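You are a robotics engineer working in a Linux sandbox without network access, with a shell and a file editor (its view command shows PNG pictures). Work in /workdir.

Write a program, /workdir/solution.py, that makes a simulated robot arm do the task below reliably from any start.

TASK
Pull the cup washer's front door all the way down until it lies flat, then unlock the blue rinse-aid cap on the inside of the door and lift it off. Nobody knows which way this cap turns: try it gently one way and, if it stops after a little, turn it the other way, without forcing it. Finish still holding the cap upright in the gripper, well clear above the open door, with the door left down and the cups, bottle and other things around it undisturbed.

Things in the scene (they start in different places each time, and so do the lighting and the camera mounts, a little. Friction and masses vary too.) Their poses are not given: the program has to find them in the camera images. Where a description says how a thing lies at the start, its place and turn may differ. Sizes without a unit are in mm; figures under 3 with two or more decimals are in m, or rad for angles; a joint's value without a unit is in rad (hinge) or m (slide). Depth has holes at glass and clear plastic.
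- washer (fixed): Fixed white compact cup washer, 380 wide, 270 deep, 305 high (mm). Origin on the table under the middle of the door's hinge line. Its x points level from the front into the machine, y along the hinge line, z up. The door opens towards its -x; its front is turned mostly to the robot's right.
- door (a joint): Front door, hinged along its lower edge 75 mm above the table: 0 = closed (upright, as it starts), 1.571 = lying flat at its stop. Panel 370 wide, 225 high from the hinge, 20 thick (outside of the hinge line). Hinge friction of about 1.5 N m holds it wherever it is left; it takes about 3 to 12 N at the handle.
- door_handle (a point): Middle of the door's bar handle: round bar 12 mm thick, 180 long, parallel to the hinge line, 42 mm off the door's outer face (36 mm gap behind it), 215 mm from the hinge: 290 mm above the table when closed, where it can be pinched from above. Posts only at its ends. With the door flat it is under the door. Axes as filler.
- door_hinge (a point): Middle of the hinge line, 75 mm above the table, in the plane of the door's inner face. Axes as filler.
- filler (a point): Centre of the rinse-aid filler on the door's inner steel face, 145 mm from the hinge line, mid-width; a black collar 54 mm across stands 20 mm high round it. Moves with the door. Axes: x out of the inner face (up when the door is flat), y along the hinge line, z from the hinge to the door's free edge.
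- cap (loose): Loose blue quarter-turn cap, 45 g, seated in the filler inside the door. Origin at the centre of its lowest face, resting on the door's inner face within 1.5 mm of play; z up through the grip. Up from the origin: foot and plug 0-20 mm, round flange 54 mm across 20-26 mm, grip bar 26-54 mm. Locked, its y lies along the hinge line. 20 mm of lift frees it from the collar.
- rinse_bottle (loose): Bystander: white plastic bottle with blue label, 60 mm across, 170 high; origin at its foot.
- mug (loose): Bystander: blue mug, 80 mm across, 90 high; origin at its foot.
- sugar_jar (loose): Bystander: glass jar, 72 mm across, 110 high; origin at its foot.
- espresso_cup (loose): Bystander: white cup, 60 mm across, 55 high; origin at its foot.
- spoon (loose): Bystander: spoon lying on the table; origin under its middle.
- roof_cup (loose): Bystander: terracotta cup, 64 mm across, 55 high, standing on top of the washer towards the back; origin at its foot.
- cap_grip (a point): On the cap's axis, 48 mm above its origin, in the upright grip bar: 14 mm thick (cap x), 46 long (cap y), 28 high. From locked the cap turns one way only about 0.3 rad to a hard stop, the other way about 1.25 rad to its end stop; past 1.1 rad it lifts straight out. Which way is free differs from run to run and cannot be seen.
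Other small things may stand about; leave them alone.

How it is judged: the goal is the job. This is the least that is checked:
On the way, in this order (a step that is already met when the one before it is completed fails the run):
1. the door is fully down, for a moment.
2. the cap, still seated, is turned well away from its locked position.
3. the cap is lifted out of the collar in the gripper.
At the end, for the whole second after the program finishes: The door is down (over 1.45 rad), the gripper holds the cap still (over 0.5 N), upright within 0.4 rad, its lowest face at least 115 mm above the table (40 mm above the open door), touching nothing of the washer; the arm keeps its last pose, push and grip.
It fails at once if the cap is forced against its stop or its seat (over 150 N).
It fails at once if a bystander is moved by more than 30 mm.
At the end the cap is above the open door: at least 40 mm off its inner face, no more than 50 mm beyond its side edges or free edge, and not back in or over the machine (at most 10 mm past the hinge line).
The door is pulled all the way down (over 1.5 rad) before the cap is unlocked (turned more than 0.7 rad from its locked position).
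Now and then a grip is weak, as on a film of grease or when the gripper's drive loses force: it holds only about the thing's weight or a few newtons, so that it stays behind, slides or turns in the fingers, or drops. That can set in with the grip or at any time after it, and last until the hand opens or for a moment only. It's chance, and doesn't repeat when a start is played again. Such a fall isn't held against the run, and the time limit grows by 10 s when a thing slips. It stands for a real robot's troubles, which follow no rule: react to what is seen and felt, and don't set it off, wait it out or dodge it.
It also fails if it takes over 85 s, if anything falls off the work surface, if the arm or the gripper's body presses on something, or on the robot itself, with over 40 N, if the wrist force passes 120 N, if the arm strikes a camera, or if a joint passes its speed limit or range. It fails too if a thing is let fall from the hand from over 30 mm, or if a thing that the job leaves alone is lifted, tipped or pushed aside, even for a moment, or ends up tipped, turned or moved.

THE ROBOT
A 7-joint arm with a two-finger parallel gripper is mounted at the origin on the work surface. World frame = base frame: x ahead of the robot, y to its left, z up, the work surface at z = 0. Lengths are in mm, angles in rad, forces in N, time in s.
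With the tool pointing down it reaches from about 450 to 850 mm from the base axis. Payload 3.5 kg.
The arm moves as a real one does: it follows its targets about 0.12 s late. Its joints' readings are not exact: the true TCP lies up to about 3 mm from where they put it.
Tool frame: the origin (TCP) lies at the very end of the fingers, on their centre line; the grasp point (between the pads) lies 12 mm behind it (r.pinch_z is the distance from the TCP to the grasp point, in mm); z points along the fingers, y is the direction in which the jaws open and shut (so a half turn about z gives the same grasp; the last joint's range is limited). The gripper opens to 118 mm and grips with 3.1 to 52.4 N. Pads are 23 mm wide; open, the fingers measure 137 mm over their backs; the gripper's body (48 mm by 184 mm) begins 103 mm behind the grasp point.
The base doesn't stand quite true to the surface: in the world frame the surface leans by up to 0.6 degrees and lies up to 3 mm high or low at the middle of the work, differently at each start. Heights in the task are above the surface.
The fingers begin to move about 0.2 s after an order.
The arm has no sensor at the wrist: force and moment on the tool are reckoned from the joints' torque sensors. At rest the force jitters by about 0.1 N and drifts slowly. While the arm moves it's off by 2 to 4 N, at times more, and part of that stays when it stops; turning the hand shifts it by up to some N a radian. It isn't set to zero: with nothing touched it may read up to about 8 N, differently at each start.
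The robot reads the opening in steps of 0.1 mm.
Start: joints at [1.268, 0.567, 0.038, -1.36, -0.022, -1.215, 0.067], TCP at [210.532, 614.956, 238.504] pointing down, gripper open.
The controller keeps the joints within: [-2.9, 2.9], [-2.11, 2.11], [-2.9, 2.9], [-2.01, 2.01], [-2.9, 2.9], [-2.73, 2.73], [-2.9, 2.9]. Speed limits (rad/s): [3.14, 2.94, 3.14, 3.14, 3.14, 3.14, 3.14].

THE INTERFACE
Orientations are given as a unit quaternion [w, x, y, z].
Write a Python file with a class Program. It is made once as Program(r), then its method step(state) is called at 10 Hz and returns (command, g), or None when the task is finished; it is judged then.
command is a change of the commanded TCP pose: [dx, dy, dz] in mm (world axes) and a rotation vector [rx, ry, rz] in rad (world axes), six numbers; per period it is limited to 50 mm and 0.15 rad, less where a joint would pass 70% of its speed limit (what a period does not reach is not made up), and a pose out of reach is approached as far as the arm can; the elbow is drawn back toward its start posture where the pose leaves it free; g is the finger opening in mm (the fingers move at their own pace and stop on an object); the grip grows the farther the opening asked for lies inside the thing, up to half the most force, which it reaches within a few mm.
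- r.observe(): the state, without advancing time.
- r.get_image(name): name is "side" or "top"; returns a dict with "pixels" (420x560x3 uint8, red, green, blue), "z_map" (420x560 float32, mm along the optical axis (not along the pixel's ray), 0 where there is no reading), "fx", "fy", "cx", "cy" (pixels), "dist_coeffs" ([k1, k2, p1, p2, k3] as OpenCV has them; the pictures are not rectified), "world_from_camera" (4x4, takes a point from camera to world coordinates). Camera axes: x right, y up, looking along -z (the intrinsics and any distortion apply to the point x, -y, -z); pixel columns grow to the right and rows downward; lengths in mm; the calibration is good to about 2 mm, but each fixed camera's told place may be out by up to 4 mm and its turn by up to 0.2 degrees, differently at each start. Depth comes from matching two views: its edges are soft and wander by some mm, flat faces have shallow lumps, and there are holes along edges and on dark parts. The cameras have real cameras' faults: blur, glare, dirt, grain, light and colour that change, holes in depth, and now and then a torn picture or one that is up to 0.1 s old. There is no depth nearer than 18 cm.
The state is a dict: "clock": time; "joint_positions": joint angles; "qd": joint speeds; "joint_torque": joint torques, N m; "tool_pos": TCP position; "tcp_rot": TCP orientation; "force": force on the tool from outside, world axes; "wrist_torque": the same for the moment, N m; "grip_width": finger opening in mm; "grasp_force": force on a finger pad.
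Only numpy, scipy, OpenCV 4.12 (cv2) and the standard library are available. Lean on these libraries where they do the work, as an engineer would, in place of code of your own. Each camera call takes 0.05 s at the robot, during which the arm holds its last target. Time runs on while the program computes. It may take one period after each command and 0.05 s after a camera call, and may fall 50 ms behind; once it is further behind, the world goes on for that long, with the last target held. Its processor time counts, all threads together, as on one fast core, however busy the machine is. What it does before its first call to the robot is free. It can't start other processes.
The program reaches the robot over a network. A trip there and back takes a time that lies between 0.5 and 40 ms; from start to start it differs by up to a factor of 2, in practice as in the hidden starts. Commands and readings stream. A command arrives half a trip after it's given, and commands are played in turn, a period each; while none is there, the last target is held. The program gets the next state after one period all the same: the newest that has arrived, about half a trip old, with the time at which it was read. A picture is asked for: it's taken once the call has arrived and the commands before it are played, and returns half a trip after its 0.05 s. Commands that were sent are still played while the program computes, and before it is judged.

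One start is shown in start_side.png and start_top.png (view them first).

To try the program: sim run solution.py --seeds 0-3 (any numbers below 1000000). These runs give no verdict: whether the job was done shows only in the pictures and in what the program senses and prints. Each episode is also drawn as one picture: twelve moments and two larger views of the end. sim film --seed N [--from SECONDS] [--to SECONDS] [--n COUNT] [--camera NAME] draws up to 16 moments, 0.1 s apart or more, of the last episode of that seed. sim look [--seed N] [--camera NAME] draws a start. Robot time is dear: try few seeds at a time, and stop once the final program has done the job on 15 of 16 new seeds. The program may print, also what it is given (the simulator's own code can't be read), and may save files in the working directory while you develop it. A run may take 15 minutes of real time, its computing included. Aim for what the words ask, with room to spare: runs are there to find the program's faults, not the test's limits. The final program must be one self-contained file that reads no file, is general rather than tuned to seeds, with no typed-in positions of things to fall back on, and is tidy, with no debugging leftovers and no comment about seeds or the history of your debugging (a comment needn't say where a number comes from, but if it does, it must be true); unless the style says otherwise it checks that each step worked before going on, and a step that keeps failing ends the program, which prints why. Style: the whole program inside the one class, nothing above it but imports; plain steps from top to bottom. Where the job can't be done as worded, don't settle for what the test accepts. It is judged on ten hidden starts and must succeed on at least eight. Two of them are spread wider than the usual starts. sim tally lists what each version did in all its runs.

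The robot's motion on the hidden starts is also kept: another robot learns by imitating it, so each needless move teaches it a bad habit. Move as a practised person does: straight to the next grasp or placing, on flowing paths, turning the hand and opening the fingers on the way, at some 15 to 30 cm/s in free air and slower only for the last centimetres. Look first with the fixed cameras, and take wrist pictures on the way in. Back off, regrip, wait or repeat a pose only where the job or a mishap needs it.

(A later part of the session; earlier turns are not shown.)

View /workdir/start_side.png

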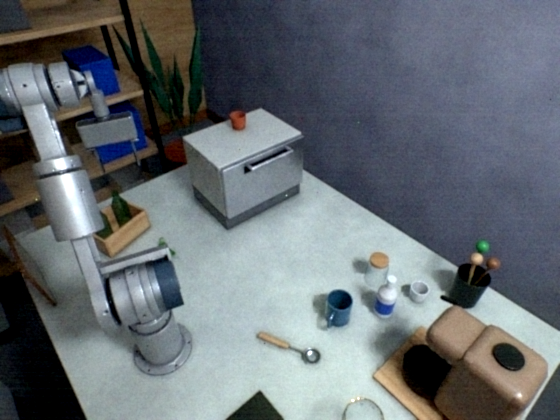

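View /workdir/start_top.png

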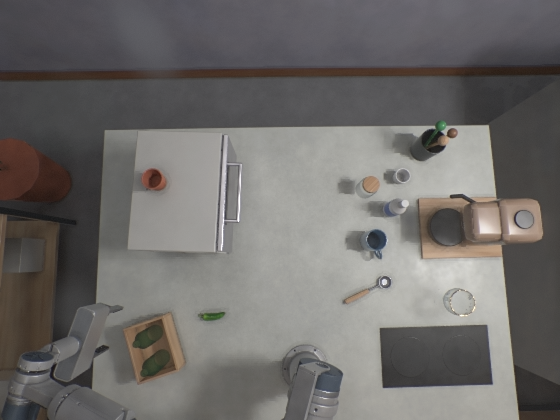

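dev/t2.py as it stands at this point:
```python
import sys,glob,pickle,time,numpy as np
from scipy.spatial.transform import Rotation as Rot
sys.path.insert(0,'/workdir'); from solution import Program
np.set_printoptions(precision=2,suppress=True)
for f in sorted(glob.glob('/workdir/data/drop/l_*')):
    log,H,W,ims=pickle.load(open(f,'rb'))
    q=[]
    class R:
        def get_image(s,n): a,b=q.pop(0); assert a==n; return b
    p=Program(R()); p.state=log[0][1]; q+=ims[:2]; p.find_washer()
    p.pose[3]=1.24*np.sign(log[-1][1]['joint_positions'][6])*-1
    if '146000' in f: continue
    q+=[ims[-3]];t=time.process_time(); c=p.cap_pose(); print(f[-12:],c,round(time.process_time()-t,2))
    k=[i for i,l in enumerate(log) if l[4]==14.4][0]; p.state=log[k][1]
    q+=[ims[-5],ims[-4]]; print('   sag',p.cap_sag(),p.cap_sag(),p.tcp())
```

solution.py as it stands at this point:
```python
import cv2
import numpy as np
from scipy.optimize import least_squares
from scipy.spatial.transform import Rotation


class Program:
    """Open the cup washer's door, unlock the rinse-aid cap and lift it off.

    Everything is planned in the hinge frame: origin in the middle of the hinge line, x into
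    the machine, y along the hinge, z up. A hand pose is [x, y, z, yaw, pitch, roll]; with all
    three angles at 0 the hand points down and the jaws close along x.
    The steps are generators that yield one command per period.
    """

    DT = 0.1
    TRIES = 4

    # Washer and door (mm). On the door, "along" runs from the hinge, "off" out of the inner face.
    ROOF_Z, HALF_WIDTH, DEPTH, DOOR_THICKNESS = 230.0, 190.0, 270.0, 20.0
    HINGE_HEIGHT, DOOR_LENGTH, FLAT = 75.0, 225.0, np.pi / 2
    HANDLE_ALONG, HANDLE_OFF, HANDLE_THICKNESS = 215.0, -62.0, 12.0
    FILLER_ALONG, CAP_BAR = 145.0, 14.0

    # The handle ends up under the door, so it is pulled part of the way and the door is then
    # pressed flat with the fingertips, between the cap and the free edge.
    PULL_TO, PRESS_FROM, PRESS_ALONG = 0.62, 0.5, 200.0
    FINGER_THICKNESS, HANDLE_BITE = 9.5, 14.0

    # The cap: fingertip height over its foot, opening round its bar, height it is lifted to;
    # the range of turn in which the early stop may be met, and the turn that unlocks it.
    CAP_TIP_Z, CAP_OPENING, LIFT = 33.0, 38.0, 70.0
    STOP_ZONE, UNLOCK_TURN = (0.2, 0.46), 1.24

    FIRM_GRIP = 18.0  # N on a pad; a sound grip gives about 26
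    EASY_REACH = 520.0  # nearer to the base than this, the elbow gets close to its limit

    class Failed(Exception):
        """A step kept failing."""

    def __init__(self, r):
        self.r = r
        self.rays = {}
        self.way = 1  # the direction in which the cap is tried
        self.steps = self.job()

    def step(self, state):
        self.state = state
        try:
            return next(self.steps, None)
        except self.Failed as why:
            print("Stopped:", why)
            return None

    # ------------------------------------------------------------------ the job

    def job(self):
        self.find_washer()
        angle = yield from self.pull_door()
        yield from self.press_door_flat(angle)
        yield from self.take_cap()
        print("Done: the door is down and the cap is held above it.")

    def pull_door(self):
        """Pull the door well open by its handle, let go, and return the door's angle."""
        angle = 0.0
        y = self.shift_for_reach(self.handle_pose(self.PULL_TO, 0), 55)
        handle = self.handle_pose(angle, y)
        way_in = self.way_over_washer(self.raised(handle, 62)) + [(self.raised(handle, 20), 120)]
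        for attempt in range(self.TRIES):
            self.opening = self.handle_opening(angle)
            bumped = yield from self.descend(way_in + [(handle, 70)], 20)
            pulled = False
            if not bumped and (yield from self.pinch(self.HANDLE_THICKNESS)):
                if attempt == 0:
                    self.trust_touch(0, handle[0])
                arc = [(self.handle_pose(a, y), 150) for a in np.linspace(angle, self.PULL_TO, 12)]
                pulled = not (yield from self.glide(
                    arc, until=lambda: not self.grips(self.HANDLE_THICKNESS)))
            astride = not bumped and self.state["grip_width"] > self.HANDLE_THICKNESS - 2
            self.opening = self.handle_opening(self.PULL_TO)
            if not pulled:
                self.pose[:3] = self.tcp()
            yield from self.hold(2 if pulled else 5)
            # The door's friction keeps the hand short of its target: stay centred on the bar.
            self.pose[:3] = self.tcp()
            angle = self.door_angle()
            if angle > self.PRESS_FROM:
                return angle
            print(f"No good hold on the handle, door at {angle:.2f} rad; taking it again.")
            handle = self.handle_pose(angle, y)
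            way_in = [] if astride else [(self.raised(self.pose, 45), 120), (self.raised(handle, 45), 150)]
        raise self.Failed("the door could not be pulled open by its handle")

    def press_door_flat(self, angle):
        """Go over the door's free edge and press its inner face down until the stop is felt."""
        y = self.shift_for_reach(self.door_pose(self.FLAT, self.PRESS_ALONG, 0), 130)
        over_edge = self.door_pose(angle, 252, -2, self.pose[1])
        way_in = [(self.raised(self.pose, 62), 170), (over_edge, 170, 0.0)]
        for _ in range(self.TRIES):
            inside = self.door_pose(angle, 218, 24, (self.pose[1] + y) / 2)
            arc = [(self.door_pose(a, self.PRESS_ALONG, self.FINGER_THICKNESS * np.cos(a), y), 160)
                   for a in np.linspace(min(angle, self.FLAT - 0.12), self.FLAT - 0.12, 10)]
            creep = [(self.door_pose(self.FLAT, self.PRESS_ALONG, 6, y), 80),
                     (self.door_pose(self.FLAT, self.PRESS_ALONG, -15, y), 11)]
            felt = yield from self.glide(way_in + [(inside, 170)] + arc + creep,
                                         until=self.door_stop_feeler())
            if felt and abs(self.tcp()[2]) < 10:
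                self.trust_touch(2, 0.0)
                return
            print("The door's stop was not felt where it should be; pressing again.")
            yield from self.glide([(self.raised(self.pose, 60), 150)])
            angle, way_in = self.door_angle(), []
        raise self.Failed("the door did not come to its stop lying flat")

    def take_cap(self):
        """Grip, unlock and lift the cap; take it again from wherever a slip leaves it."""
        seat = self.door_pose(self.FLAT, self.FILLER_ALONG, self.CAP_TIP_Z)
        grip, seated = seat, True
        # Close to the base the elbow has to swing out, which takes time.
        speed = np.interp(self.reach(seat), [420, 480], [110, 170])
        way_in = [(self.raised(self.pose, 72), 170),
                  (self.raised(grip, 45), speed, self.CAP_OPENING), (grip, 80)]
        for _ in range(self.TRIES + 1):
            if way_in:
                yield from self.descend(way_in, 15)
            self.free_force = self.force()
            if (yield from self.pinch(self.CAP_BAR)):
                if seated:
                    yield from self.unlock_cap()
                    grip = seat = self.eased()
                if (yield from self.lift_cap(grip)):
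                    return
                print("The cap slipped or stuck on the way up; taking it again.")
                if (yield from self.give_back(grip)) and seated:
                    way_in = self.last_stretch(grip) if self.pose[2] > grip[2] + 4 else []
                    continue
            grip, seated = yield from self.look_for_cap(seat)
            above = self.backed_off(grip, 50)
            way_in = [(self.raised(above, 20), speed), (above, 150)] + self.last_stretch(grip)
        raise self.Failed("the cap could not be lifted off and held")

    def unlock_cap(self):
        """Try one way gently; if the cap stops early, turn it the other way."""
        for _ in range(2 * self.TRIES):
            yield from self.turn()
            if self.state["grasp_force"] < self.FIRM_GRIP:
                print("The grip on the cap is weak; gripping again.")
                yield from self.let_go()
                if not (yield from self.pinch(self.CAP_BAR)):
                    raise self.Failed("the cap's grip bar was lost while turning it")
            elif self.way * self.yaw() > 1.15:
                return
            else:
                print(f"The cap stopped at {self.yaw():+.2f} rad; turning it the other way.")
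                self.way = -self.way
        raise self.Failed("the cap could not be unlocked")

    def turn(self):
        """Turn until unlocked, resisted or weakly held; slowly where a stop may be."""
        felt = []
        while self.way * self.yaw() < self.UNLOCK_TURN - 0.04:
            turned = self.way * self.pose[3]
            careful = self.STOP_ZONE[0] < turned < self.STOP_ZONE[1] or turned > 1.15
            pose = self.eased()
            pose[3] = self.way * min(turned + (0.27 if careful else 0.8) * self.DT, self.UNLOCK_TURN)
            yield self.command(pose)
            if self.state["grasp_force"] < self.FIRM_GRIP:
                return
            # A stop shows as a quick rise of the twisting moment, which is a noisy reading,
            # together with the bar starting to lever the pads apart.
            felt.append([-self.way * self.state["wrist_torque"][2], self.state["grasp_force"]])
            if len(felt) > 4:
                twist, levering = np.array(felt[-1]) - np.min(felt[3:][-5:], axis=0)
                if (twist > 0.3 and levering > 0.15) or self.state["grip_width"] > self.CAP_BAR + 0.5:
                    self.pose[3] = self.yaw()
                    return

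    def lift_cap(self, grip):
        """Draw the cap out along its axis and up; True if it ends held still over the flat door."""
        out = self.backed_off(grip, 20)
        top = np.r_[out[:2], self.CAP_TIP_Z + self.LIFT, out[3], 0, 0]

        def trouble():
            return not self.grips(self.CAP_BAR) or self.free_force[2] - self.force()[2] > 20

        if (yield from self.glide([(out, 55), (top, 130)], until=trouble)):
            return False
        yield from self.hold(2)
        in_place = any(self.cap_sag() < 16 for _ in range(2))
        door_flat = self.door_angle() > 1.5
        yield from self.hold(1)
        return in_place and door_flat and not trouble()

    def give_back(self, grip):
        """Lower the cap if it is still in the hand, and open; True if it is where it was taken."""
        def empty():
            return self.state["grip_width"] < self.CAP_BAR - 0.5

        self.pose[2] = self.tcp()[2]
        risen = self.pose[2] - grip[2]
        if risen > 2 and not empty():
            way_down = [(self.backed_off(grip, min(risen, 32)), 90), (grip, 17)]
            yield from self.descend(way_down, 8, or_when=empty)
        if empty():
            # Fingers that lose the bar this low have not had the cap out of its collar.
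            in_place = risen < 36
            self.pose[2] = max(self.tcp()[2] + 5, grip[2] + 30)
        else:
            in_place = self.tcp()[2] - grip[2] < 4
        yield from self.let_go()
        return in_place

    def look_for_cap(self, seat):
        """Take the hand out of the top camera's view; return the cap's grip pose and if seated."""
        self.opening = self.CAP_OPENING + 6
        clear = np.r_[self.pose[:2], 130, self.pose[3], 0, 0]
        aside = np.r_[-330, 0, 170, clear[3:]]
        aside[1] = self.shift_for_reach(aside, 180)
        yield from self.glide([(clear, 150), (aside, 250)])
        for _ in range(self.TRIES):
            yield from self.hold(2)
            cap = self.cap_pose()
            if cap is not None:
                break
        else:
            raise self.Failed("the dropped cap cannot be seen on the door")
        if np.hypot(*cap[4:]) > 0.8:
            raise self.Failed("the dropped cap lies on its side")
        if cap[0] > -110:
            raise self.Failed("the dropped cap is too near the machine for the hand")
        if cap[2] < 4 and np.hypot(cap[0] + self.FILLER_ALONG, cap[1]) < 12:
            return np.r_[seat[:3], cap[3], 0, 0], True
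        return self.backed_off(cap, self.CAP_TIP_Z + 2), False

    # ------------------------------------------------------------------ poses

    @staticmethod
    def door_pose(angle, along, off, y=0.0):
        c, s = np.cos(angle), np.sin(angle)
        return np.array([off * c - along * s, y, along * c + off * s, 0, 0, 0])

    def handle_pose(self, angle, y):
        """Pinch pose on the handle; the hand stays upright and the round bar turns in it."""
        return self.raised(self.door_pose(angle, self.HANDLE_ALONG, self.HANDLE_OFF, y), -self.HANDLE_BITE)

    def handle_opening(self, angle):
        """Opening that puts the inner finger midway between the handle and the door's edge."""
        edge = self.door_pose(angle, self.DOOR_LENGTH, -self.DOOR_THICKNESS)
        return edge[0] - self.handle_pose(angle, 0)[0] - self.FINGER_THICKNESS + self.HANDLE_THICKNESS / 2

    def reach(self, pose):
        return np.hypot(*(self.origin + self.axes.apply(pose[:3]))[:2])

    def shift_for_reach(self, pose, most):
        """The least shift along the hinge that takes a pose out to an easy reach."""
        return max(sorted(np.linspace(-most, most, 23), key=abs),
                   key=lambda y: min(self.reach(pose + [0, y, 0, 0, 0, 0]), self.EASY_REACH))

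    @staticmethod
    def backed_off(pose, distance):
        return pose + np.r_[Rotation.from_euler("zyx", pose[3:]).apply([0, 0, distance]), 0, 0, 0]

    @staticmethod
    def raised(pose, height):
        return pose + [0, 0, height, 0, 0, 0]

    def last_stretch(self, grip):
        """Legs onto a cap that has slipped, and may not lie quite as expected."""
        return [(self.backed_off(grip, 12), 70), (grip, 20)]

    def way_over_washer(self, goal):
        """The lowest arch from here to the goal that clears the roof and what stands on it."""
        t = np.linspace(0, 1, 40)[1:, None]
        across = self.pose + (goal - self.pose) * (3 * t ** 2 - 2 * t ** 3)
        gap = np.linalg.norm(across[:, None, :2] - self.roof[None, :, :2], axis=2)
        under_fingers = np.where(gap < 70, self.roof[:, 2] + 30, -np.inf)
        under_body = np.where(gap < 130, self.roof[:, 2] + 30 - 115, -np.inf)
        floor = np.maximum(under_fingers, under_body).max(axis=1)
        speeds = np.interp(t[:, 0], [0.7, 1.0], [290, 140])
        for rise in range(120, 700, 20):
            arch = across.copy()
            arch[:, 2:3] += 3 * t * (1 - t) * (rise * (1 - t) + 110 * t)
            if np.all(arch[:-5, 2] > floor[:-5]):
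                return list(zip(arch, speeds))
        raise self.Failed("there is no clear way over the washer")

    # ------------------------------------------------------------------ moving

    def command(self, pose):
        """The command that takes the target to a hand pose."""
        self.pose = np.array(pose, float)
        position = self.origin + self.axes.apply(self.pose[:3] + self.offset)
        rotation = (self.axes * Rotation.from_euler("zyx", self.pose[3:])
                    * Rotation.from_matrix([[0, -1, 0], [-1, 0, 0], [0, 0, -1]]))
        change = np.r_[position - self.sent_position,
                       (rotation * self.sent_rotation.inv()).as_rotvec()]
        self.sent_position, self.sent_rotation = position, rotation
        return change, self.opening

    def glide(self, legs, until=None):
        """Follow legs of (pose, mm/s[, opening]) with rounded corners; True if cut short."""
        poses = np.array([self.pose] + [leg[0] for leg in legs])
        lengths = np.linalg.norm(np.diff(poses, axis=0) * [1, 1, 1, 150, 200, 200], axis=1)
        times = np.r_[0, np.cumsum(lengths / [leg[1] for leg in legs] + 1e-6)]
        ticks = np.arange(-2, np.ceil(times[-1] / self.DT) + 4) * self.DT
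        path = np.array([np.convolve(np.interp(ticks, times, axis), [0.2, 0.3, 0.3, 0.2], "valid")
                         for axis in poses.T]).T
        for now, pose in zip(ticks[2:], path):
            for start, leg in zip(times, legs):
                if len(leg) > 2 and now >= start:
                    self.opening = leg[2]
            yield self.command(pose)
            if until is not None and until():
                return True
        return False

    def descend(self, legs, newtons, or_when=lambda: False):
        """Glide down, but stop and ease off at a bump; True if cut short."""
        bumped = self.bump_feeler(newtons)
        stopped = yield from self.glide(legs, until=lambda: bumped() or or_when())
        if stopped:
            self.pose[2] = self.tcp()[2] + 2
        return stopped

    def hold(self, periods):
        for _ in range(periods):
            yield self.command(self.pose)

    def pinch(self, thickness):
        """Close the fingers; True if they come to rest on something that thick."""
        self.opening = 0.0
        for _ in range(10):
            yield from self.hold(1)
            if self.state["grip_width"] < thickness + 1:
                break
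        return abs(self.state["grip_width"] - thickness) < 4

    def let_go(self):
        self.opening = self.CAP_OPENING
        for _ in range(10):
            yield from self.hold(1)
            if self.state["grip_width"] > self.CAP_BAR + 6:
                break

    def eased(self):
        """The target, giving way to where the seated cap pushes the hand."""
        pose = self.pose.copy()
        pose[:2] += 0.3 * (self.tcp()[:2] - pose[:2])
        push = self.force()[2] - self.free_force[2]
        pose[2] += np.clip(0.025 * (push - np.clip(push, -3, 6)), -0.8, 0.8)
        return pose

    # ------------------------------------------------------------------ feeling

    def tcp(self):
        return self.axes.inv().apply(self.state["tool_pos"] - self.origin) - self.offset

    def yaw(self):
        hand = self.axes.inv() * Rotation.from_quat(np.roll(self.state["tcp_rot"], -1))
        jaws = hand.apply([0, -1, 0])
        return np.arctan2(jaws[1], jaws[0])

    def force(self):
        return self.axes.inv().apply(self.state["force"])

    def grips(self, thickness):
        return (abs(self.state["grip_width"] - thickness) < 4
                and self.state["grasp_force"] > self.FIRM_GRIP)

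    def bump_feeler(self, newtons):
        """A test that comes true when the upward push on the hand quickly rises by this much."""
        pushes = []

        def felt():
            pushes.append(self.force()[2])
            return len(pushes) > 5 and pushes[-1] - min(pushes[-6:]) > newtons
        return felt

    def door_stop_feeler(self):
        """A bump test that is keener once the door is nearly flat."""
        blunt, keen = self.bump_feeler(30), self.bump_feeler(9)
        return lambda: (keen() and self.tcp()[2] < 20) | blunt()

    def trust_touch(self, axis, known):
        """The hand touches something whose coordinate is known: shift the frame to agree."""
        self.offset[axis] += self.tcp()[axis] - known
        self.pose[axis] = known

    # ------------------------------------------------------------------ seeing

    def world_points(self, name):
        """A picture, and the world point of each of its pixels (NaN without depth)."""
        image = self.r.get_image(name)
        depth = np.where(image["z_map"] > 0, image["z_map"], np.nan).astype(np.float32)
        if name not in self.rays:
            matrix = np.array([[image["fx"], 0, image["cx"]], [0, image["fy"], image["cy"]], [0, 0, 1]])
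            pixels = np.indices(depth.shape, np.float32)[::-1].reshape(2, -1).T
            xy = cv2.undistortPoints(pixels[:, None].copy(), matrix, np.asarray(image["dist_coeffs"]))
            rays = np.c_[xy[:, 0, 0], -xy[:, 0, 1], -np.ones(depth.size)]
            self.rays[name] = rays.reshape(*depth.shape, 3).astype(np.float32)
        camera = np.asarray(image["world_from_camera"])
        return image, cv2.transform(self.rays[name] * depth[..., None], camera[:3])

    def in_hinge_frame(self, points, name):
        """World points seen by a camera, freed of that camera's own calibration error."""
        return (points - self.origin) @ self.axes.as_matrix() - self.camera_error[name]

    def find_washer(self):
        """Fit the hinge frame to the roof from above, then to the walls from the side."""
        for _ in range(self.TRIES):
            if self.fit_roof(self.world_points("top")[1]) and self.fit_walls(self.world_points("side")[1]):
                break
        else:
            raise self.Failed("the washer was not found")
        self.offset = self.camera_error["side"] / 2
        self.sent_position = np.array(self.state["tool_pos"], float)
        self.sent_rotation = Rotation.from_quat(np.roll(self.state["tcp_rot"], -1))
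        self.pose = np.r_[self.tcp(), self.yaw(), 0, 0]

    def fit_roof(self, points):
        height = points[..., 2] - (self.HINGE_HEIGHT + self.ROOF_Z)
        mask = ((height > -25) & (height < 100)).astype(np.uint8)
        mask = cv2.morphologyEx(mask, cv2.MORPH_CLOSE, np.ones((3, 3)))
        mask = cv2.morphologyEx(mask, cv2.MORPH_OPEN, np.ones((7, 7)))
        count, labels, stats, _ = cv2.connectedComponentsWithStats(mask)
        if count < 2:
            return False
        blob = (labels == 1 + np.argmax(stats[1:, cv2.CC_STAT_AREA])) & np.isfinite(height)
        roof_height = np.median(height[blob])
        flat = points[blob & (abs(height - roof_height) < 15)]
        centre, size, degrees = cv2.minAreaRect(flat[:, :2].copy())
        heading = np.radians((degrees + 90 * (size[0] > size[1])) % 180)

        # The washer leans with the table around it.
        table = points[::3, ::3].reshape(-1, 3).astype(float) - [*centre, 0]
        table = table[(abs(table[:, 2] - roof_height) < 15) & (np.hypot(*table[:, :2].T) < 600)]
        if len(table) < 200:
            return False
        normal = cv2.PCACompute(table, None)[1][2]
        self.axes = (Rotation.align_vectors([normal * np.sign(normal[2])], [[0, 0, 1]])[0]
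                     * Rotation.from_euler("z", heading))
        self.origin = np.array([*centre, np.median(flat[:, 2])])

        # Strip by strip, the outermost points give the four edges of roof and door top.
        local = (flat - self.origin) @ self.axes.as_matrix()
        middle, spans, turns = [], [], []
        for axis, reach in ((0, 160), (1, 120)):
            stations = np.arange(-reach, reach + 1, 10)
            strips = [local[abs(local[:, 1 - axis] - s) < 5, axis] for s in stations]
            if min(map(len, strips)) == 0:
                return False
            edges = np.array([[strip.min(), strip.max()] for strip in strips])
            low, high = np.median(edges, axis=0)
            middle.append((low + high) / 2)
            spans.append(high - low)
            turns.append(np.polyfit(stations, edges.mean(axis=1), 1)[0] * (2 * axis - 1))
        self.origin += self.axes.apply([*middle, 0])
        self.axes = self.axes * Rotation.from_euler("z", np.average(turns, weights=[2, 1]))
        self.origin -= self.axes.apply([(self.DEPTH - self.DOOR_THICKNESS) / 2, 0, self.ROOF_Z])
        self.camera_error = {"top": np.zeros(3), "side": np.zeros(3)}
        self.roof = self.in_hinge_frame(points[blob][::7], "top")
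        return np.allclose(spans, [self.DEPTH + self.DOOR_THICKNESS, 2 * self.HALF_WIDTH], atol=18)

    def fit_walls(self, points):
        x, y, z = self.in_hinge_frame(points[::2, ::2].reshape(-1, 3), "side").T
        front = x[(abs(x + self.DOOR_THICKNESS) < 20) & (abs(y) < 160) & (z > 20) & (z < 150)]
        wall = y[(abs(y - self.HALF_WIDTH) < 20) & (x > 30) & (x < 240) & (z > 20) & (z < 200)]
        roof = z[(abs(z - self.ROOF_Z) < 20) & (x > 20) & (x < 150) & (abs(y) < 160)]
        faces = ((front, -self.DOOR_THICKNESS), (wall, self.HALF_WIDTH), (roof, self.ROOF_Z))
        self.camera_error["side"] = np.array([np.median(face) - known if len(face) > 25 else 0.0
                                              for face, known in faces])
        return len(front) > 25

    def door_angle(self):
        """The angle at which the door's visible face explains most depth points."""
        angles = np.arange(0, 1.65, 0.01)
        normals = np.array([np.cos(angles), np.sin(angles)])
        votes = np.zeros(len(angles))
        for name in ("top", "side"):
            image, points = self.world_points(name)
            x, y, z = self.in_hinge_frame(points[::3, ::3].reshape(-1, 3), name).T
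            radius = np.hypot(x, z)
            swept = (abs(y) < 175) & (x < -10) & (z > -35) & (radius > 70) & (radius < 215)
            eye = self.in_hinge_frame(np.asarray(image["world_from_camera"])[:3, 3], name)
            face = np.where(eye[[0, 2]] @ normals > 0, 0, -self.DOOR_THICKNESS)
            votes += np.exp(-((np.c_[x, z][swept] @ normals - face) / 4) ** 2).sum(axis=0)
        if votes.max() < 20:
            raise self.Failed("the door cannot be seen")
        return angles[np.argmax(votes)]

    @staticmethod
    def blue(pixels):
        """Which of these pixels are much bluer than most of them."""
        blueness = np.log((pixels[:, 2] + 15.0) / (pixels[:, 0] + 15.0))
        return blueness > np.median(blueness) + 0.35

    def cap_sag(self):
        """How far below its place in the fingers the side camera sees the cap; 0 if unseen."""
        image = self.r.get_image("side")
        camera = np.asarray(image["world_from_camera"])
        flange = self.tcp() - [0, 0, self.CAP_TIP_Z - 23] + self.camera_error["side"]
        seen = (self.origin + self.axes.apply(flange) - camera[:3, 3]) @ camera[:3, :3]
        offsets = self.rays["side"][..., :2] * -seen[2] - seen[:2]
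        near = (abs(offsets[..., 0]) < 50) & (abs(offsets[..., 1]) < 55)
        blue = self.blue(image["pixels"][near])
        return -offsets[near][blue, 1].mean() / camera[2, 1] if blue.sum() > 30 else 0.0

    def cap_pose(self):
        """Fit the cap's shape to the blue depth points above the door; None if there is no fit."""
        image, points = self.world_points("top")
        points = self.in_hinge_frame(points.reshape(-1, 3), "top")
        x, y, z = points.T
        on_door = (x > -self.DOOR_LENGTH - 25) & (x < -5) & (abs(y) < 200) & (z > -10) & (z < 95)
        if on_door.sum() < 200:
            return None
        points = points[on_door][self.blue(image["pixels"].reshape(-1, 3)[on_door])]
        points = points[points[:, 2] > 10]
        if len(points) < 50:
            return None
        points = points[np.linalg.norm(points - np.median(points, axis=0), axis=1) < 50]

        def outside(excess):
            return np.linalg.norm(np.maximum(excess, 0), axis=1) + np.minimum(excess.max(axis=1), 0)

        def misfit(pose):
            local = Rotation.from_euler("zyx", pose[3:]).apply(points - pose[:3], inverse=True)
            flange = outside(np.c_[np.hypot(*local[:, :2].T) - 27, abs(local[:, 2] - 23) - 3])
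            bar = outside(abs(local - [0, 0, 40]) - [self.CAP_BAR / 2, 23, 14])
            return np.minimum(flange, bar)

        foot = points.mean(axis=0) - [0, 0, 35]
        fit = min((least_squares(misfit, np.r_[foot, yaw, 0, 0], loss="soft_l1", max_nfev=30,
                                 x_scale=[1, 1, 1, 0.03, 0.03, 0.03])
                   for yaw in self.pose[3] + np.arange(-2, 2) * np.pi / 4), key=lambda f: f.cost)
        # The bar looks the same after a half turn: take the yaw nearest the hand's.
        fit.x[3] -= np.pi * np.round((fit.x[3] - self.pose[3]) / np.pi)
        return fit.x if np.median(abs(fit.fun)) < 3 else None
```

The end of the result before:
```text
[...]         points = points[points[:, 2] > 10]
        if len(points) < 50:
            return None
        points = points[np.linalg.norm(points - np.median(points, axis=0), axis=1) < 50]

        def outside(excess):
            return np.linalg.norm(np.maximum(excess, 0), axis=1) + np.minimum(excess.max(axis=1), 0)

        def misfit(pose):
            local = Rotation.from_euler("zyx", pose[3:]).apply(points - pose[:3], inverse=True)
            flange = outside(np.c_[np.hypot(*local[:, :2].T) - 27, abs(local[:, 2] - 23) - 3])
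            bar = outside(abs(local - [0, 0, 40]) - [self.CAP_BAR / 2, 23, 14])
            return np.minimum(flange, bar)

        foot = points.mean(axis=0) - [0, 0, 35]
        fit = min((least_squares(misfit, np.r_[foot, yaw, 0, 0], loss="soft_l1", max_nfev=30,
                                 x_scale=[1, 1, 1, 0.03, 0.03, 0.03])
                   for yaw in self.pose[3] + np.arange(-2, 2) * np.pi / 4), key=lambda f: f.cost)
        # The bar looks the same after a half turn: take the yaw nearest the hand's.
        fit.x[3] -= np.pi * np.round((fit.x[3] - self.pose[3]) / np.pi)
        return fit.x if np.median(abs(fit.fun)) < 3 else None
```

```bash
cd /workdir; python3 - <<'E'
s=open('solution.py').read()
def rep(a,b):
    global s
    assert s.count(a)==1,a
    s=s.replace(a,b)
def sec(a,b,new):
    global s
    i=s.index(a); j=s.index(b,i); s=s[:i]+new+s[j:]
rep("import Rotation\n","import Rotation\nfrom scipy.stats import theilslopes\n")
rep("turns.append(np.polyfit(stations, edges.mean(axis=1), 1)[0] * (2 * axis - 1))",
    "turns.append(np.mean([theilslopes(edge, stations)[0] for edge in edges.T]) * (2 * axis - 1))")
rep("for axis, reach in ((0, 160), (1, 120)):\n            stations = np.arange(-reach, reach + 1, 10)","for axis, extent in ((0, 160), (1, 120)):\n            stations = np.arange(-extent, extent + 1, 10)")
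rep('''            else:
                print(f"The cap stopped''','''            elif self.way * self.yaw() < 0.6:
                print(f"The cap stopped''')
rep("abs(self.tcp()[2]) < 10","abs(self.tcp()[2]) < 12")
rep("np.r_[seat[:3], cap[3], 0, 0], True","np.r_[seat[:3], np.clip(cap[3], -self.UNLOCK_TURN, self.UNLOCK_TURN), 0, 0], True")
sec("    def way_over_washer","    # ------------------------------------------------------------------ moving",'''    def way_over_washer(self, goal):
        """The lowest arch from here to the goal that clears the roof and what stands on it."""
        t = np.linspace(0, 1, 40)[:, None]
        speeds = np.interp(t[:, 0], [0.7, 1.0], [290, 140])
        # If the washer stands right beside the hand, the arch begins after a straight climb.
        for start in (self.pose, self.raised(self.pose, 140)):
            across = start + (goal - start) * (3 * t ** 2 - 2 * t ** 3)
            gap = np.linalg.norm(across[:, None, :2] - self.roof[None, :, :2], axis=2)
            under_fingers = np.where(gap < 70, self.roof[:, 2] + 30, -np.inf)
            under_body = np.where(gap < 130, self.roof[:, 2] + 30 - 115, -np.inf)
            floor = np.maximum(under_fingers, under_body).max(axis=1)
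            for rise in range(120, 420, 20):
                arch = across.copy()
                arch[:, 2:3] += 3 * t * (1 - t) * (rise * (1 - t) + 110 * t)
                if np.all(arch[:-5, 2] > floor[:-5]):
                    return list(zip(arch, speeds))
        raise self.Failed("there is no clear way over the washer")

''')
open('solution.py','w').write(s)
E
cat > dev/t3.py <<'E'
import sys,glob,pickle,numpy as np
sys.path.insert(0,'/workdir'); from solution import Program
for f in sorted(glob.glob('/workdir/data/l_*')+glob.glob('/workdir/data/drop/l_*')):
    log,H,W,ims=pickle.load(open(f,'rb')); q=list(ims[:2])
    class R:
        def get_image(s,n): return q.pop(0)[1]
    p=Program(R()); p.state=log[0][1]; p.find_washer()
    o=[]
    for sh in([0,0],[-60,120],[-120,200]):
        p.pose[:2]=p.tcp()[:2]-p.axes.inv().apply([*sh,0])[:2]
        w=p.way_over_washer(p.raised(p.handle_pose(0,0),62)); o.append((round(w[0][0][2]),round(max(a[2] for a,_ in w))))
    print((p.origin-H).round(1),round(p.axes.as_euler('xyz')[2]-np.arctan2(W[1,0],W[0,0]),4),o)
E
python3 dev/t3.py; sim run solution.py --seeds 100-107
```

```text
[ 0. -0.  0.] 0.0001 [(162, 312), (162, 322), (302, 372)]
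[-0.4  0.   0. ] -0.0031 [(164, 313), (164, 313), (164, 367)]
[-0.1  0.   0. ] -0.0008 [(160, 312), (160, 312), (160, 326)]
[ 0.3  0.  -0. ] 0.0026 [(163, 313), (163, 313), (163, 345)]
[ 0.1 -0.  -0. ] 0.0005 [(160, 312), (160, 312), (160, 312)]
[-0.2  0.   0. ] -0.0013 [(159, 312), (159, 312), (159, 312)]
[-0.1  0.  -0. ] -0.0009 [(159, 312), (159, 332), (299, 370)]
[ 0. -0.  0.] 0.0 [(160, 312), (300, 371), (300, 371)]
[-0.  0. -0.] -0.0002 [(165, 313), (305, 374), (305, 374)]
[ 0.2 -0.1  0. ] 0.0016 [(165, 313), (165, 313), (165, 323)]
[-0.1  0.   0. ] -0.0011 [(159, 312), (159, 316), (299, 370)]
seed 100: ran (16.89 s)
  peaks (forces smoothed over 0.04 s; joint_speed as a share of its limit): {'wrist_N': 30.44, 'joint_speed': 0.23}
  printed:
    The cap slipped or stuck on the way up; taking it again.
    Done: the door is down and the cap is held above it.
seed 101: ran (17.92 s)
  peaks (forces smoothed over 0.04 s; joint_speed as a share of its limit): {'wrist_N': 31.37, 'joint_speed': 0.23}
  printed:
    The cap stopped at +0.30 rad; turning it the other way.
    Done: the door is down and the cap is held above it.
seed 102: ran (17.17 s)
  peaks (forces smoothed over 0.04 s; joint_speed as a share of its limit): {'wrist_N': 25.57, 'joint_speed': 0.25}
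  printed:
    Done: the door is down and the cap is held above it.
seed 103: ran (16.77 s)
  peaks (forces smoothed over 0.04 s; joint_speed as a share of its limit): {'wrist_N': 27.42, 'joint_speed': 0.23}
  printed:
    Done: the door is down and the cap is held above it.
seed 104: ran (17.5 s)
  peaks (forces smoothed over 0.04 s; joint_speed as a share of its limit): {'wrist_N': 30.12, 'joint_speed': 0.22}
  printed:
    The cap stopped at +0.30 rad; turning it the other way.
    Done: the door is down and the cap is held above it.
seed 105: ran (16.33 s)
  peaks (forces smoothed over 0.04 s; joint_speed as a share of its limit): {'wrist_N': 30.37, 'joint_speed': 0.23}
  printed:
    Done: the door is down and the cap is held above it.
seed 106: ran (17.47 s)
  peaks (forces smoothed over 0.04 s; joint_speed as a share of its limit): {'wrist_N': 36.23, 'joint_speed': 0.23}
  printed:
    The cap stopped at +0.30 rad; turning it the other way.
    Done: the door is down and the cap is held above it.
seed 107: ran (16.43 s)
  peaks (forces smoothed over 0.04 s; joint_speed as a share of its limit): {'wrist_N': 35.13, 'joint_speed': 0.23}
  printed:
    Done: the door is down and the cap is held above it.
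seed 100 drawn, picture: /workdir/pics/film_47_100.png
seed 101 drawn, picture: /workdir/pics/film_47_101.png
seed 102 drawn, picture: /workdir/pics/film_47_102.png
seed 103 drawn, picture: /workdir/pics/film_47_103.png
seed 104 drawn, picture: /workdir/pics/film_47_104.png
seed 105 drawn, picture: /workdir/pics/film_47_105.png
seed 106 drawn, picture: /workdir/pics/film_47_106.png
seed 107 drawn, picture: /workdir/pics/film_47_107.png
8 run
```

```bash
cd /workdir; sim run solution.py --seeds 108-115 | grep -v drawn; python3 - <<'E'
import cv2,glob,numpy as np
T=[]
for s in range(100,116):
    im=cv2.imread(glob.glob(f'/workdir/pics/film_*_{s}.png')[0])[675:,600:][80:340,170:470]
    im=cv2.resize(im,None,fx=1.4,fy=1.4,interpolation=cv2.INTER_CUBIC);cv2.putText(im,str(s),(5,22),0,.8,(0,255,255),2);T.append(im)
cv2.imwrite('/workdir/pics/a.png',np.vstack([np.hstack(T[i:i+4]) for i in range(0,16,4)]))
E
```

View /workdir/pics/a.png

View /workdir/pics/film_47_100.png

```text
seed 108: ran (17.46 s)
  peaks (forces smoothed over 0.04 s; joint_speed as a share of its limit): {'wrist_N': 37.89, 'joint_speed': 0.23}
  printed:
    The grip on the cap is weak; gripping again.
    Done: the door is down and the cap is held above it.
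seed 109: ran (16.57 s)
  peaks (forces smoothed over 0.04 s; joint_speed as a share of its limit): {'wrist_N': 33.31, 'joint_speed': 0.23}
  printed:
    Done: the door is down and the cap is held above it.
seed 110: ran (17.0 s)
  peaks (forces smoothed over 0.04 s; joint_speed as a share of its limit): {'wrist_N': 26.89, 'joint_speed': 0.23}
  printed:
    The grip on the cap is weak; gripping again.
    Done: the door is down and the cap is held above it.
seed 111: ran (16.78 s)
  peaks (forces smoothed over 0.04 s; joint_speed as a share of its limit): {'wrist_N': 39.18, 'joint_speed': 0.23}
  printed:
    Done: the door is down and the cap is held above it.
seed 112: ran (19.49 s)
  peaks (forces smoothed over 0.04 s; joint_speed as a share of its limit): {'wrist_N': 34.14, 'joint_speed': 0.23}
  printed:
    The grip on the cap is weak; gripping again.
    The grip on the cap is weak; gripping again.
    The cap stopped at +0.41 rad; turning it the other way.
    Done: the door is down and the cap is held above it.
seed 113: ran (17.39 s)
  peaks (forces smoothed over 0.04 s; joint_speed as a share of its limit): {'wrist_N': 29.45, 'joint_speed': 0.23}
  printed:
    The cap stopped at +0.31 rad; turning it the other way.
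    Done: the door is down and the cap is held above it.
seed 114: ran (16.39 s)
  peaks (forces smoothed over 0.04 s; joint_speed as a share of its limit): {'wrist_N': 29.95, 'joint_speed': 0.23}
  printed:
    Done: the door is down and the cap is held above it.
seed 115: ran (17.17 s)
  peaks (forces smoothed over 0.04 s; joint_speed as a share of its limit): {'wrist_N': 31.47, 'joint_speed': 0.23}
  printed:
    The cap stopped at +0.31 rad; turning it the other way.
    Done: the door is down and the cap is held above it.
8 run
```

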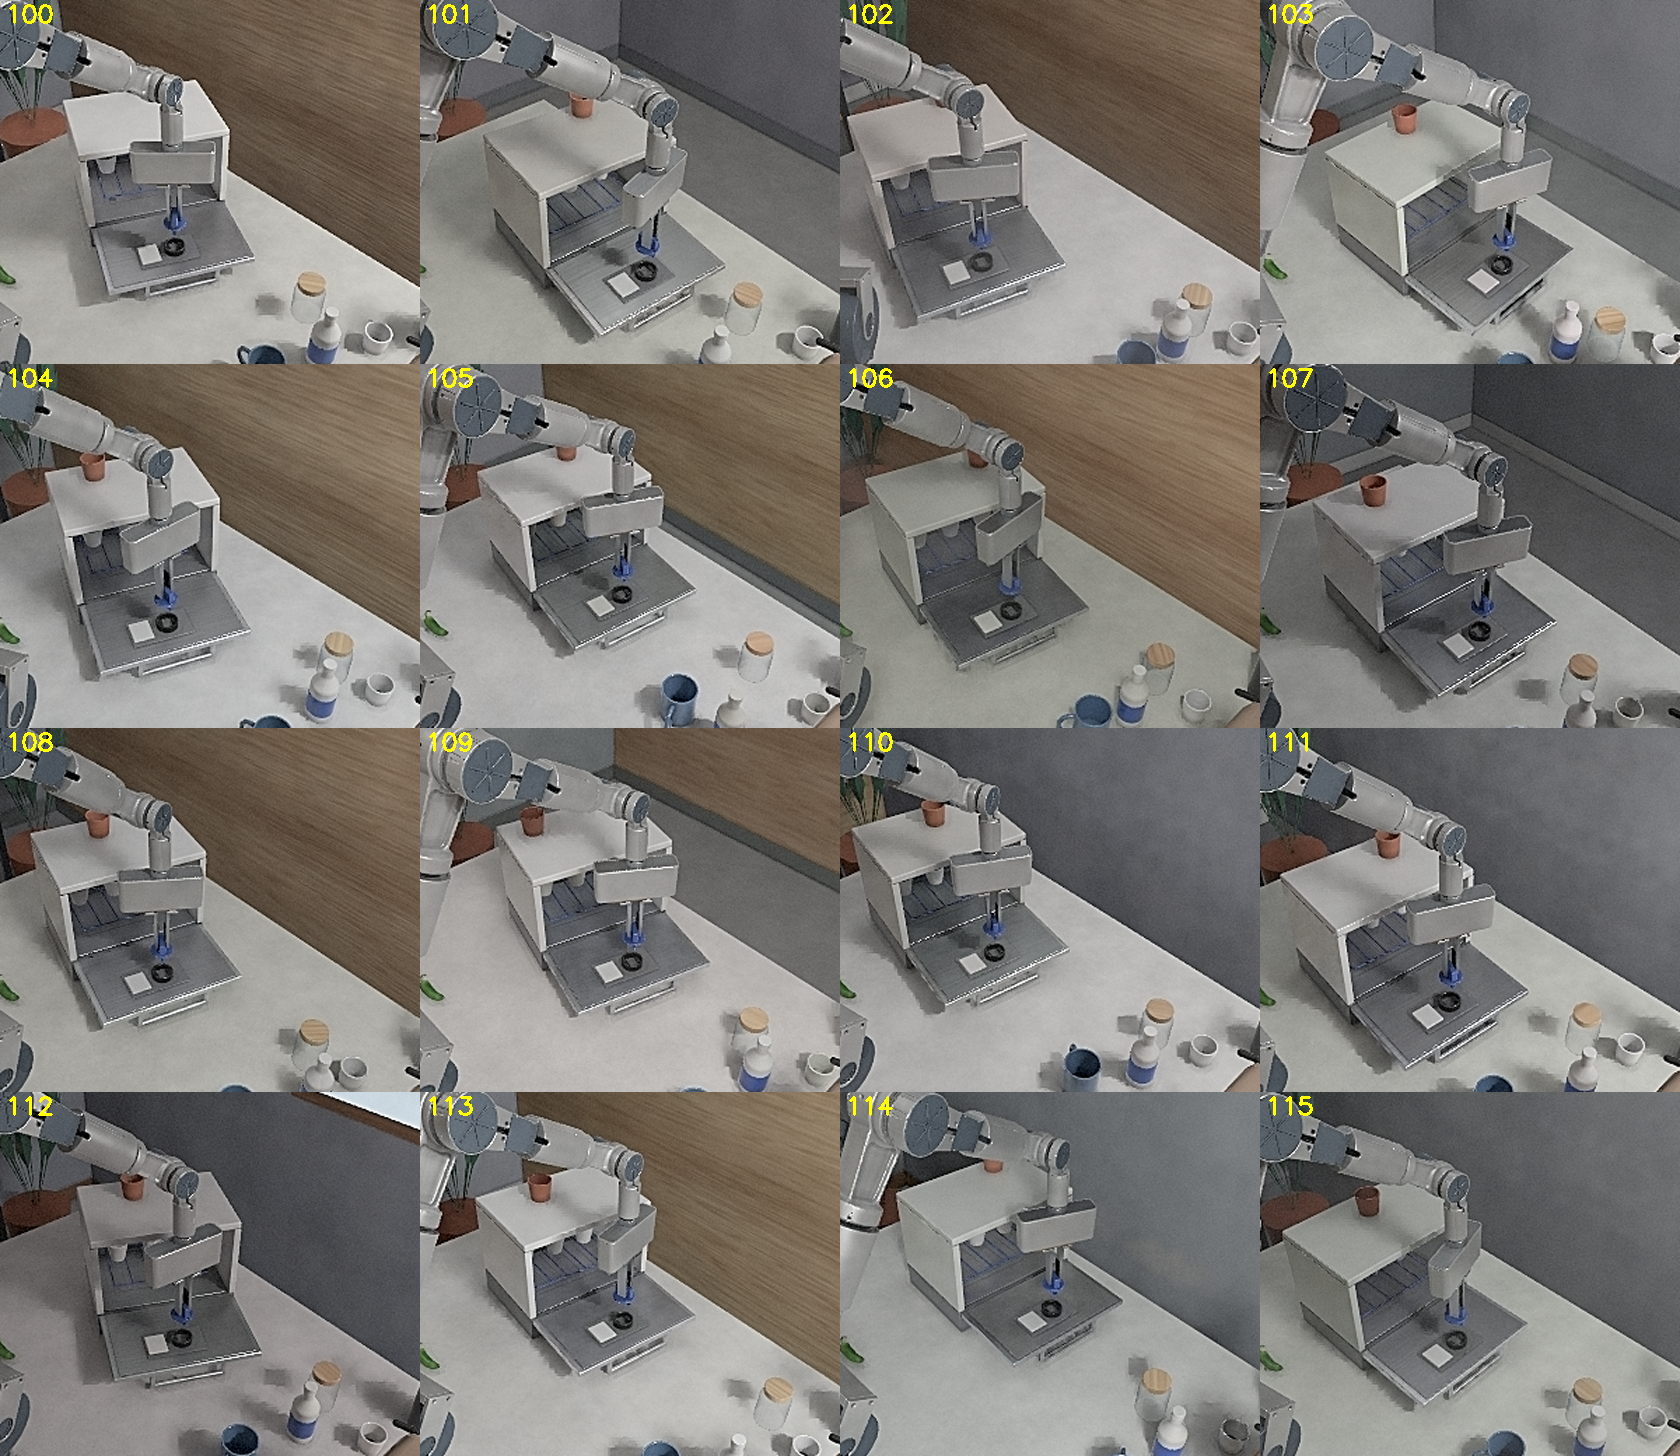

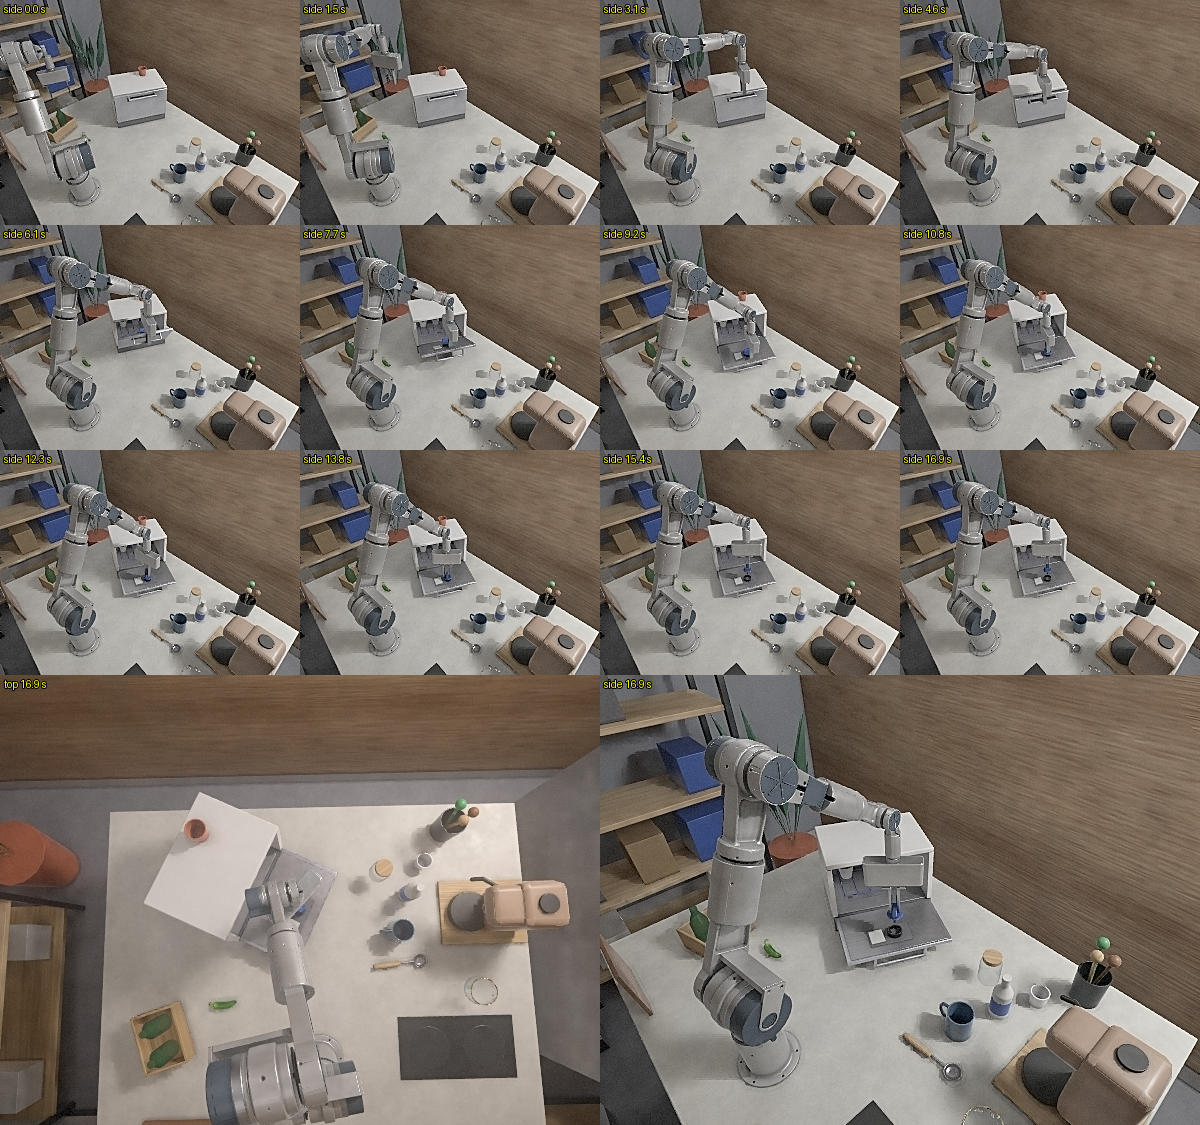

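```bash
cd /workdir; sim tally | tail -25; grep -nE "open\(|seed|pickle" solution.py; wc -l solution.py
```

```text
version 1, dev/cap.py: 6 runs, on seeds 0-5; peak wrist force 0 N, highest fall 0 mm, largest shift of a thing to be left alone 0 mm
version 2, dev/exp1.py: 1 runs, on seeds 1; peak wrist force 40 N, highest fall 0 mm, largest shift of a thing to be left alone 0 mm
version 3, dev/wrap.py: 4 runs, on seeds 0-3; peak wrist force 40 N, highest fall 0 mm, largest shift of a thing to be left alone 0 mm
version 4, dev/drop.py: 6 runs, on seeds 4-9; peak wrist force 46 N, highest fall 41 mm, largest shift of a thing to be left alone 0 mm
version 5, dev/wrap.py: 10 runs, on seeds 9-16; peak wrist force 36 N, highest fall 1 mm, largest shift of a thing to be left alone 0 mm
version 6, dev/mA.py: 1 runs, on seeds 17; peak wrist force 38 N, highest fall 1 mm, largest shift of a thing to be left alone 0 mm
version 7, dev/mB.py: 2 runs, on seeds 18; peak wrist force 84 N, highest fall 1 mm, largest shift of a thing to be left alone 0 mm
version 8, dev/mC.py: 3 runs, on seeds 16,19; peak wrist force 95 N, highest fall 42 mm, largest shift of a thing to be left alone 0 mm
version 9, dev/mD.py: 2 runs, on seeds 20; peak wrist force 58 N, highest fall 36 mm, largest shift of a thing to be left alone 0 mm
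version 10, dev/mE.py: 3 runs, on seeds 21-22; peak wrist force 62 N, highest fall 50 mm, largest shift of a thing to be left alone 0 mm
version 11, dev/mF.py: 1 runs, on seeds 23; peak wrist force 32 N, highest fall 1 mm, largest shift of a thing to be left alone 0 mm
version 12, solution.py as it stands: 16 runs, on seeds 100-115; peak wrist force 39 N, highest fall 1 mm, largest shift of a thing to be left alone 0 mm
541 solution.py
```

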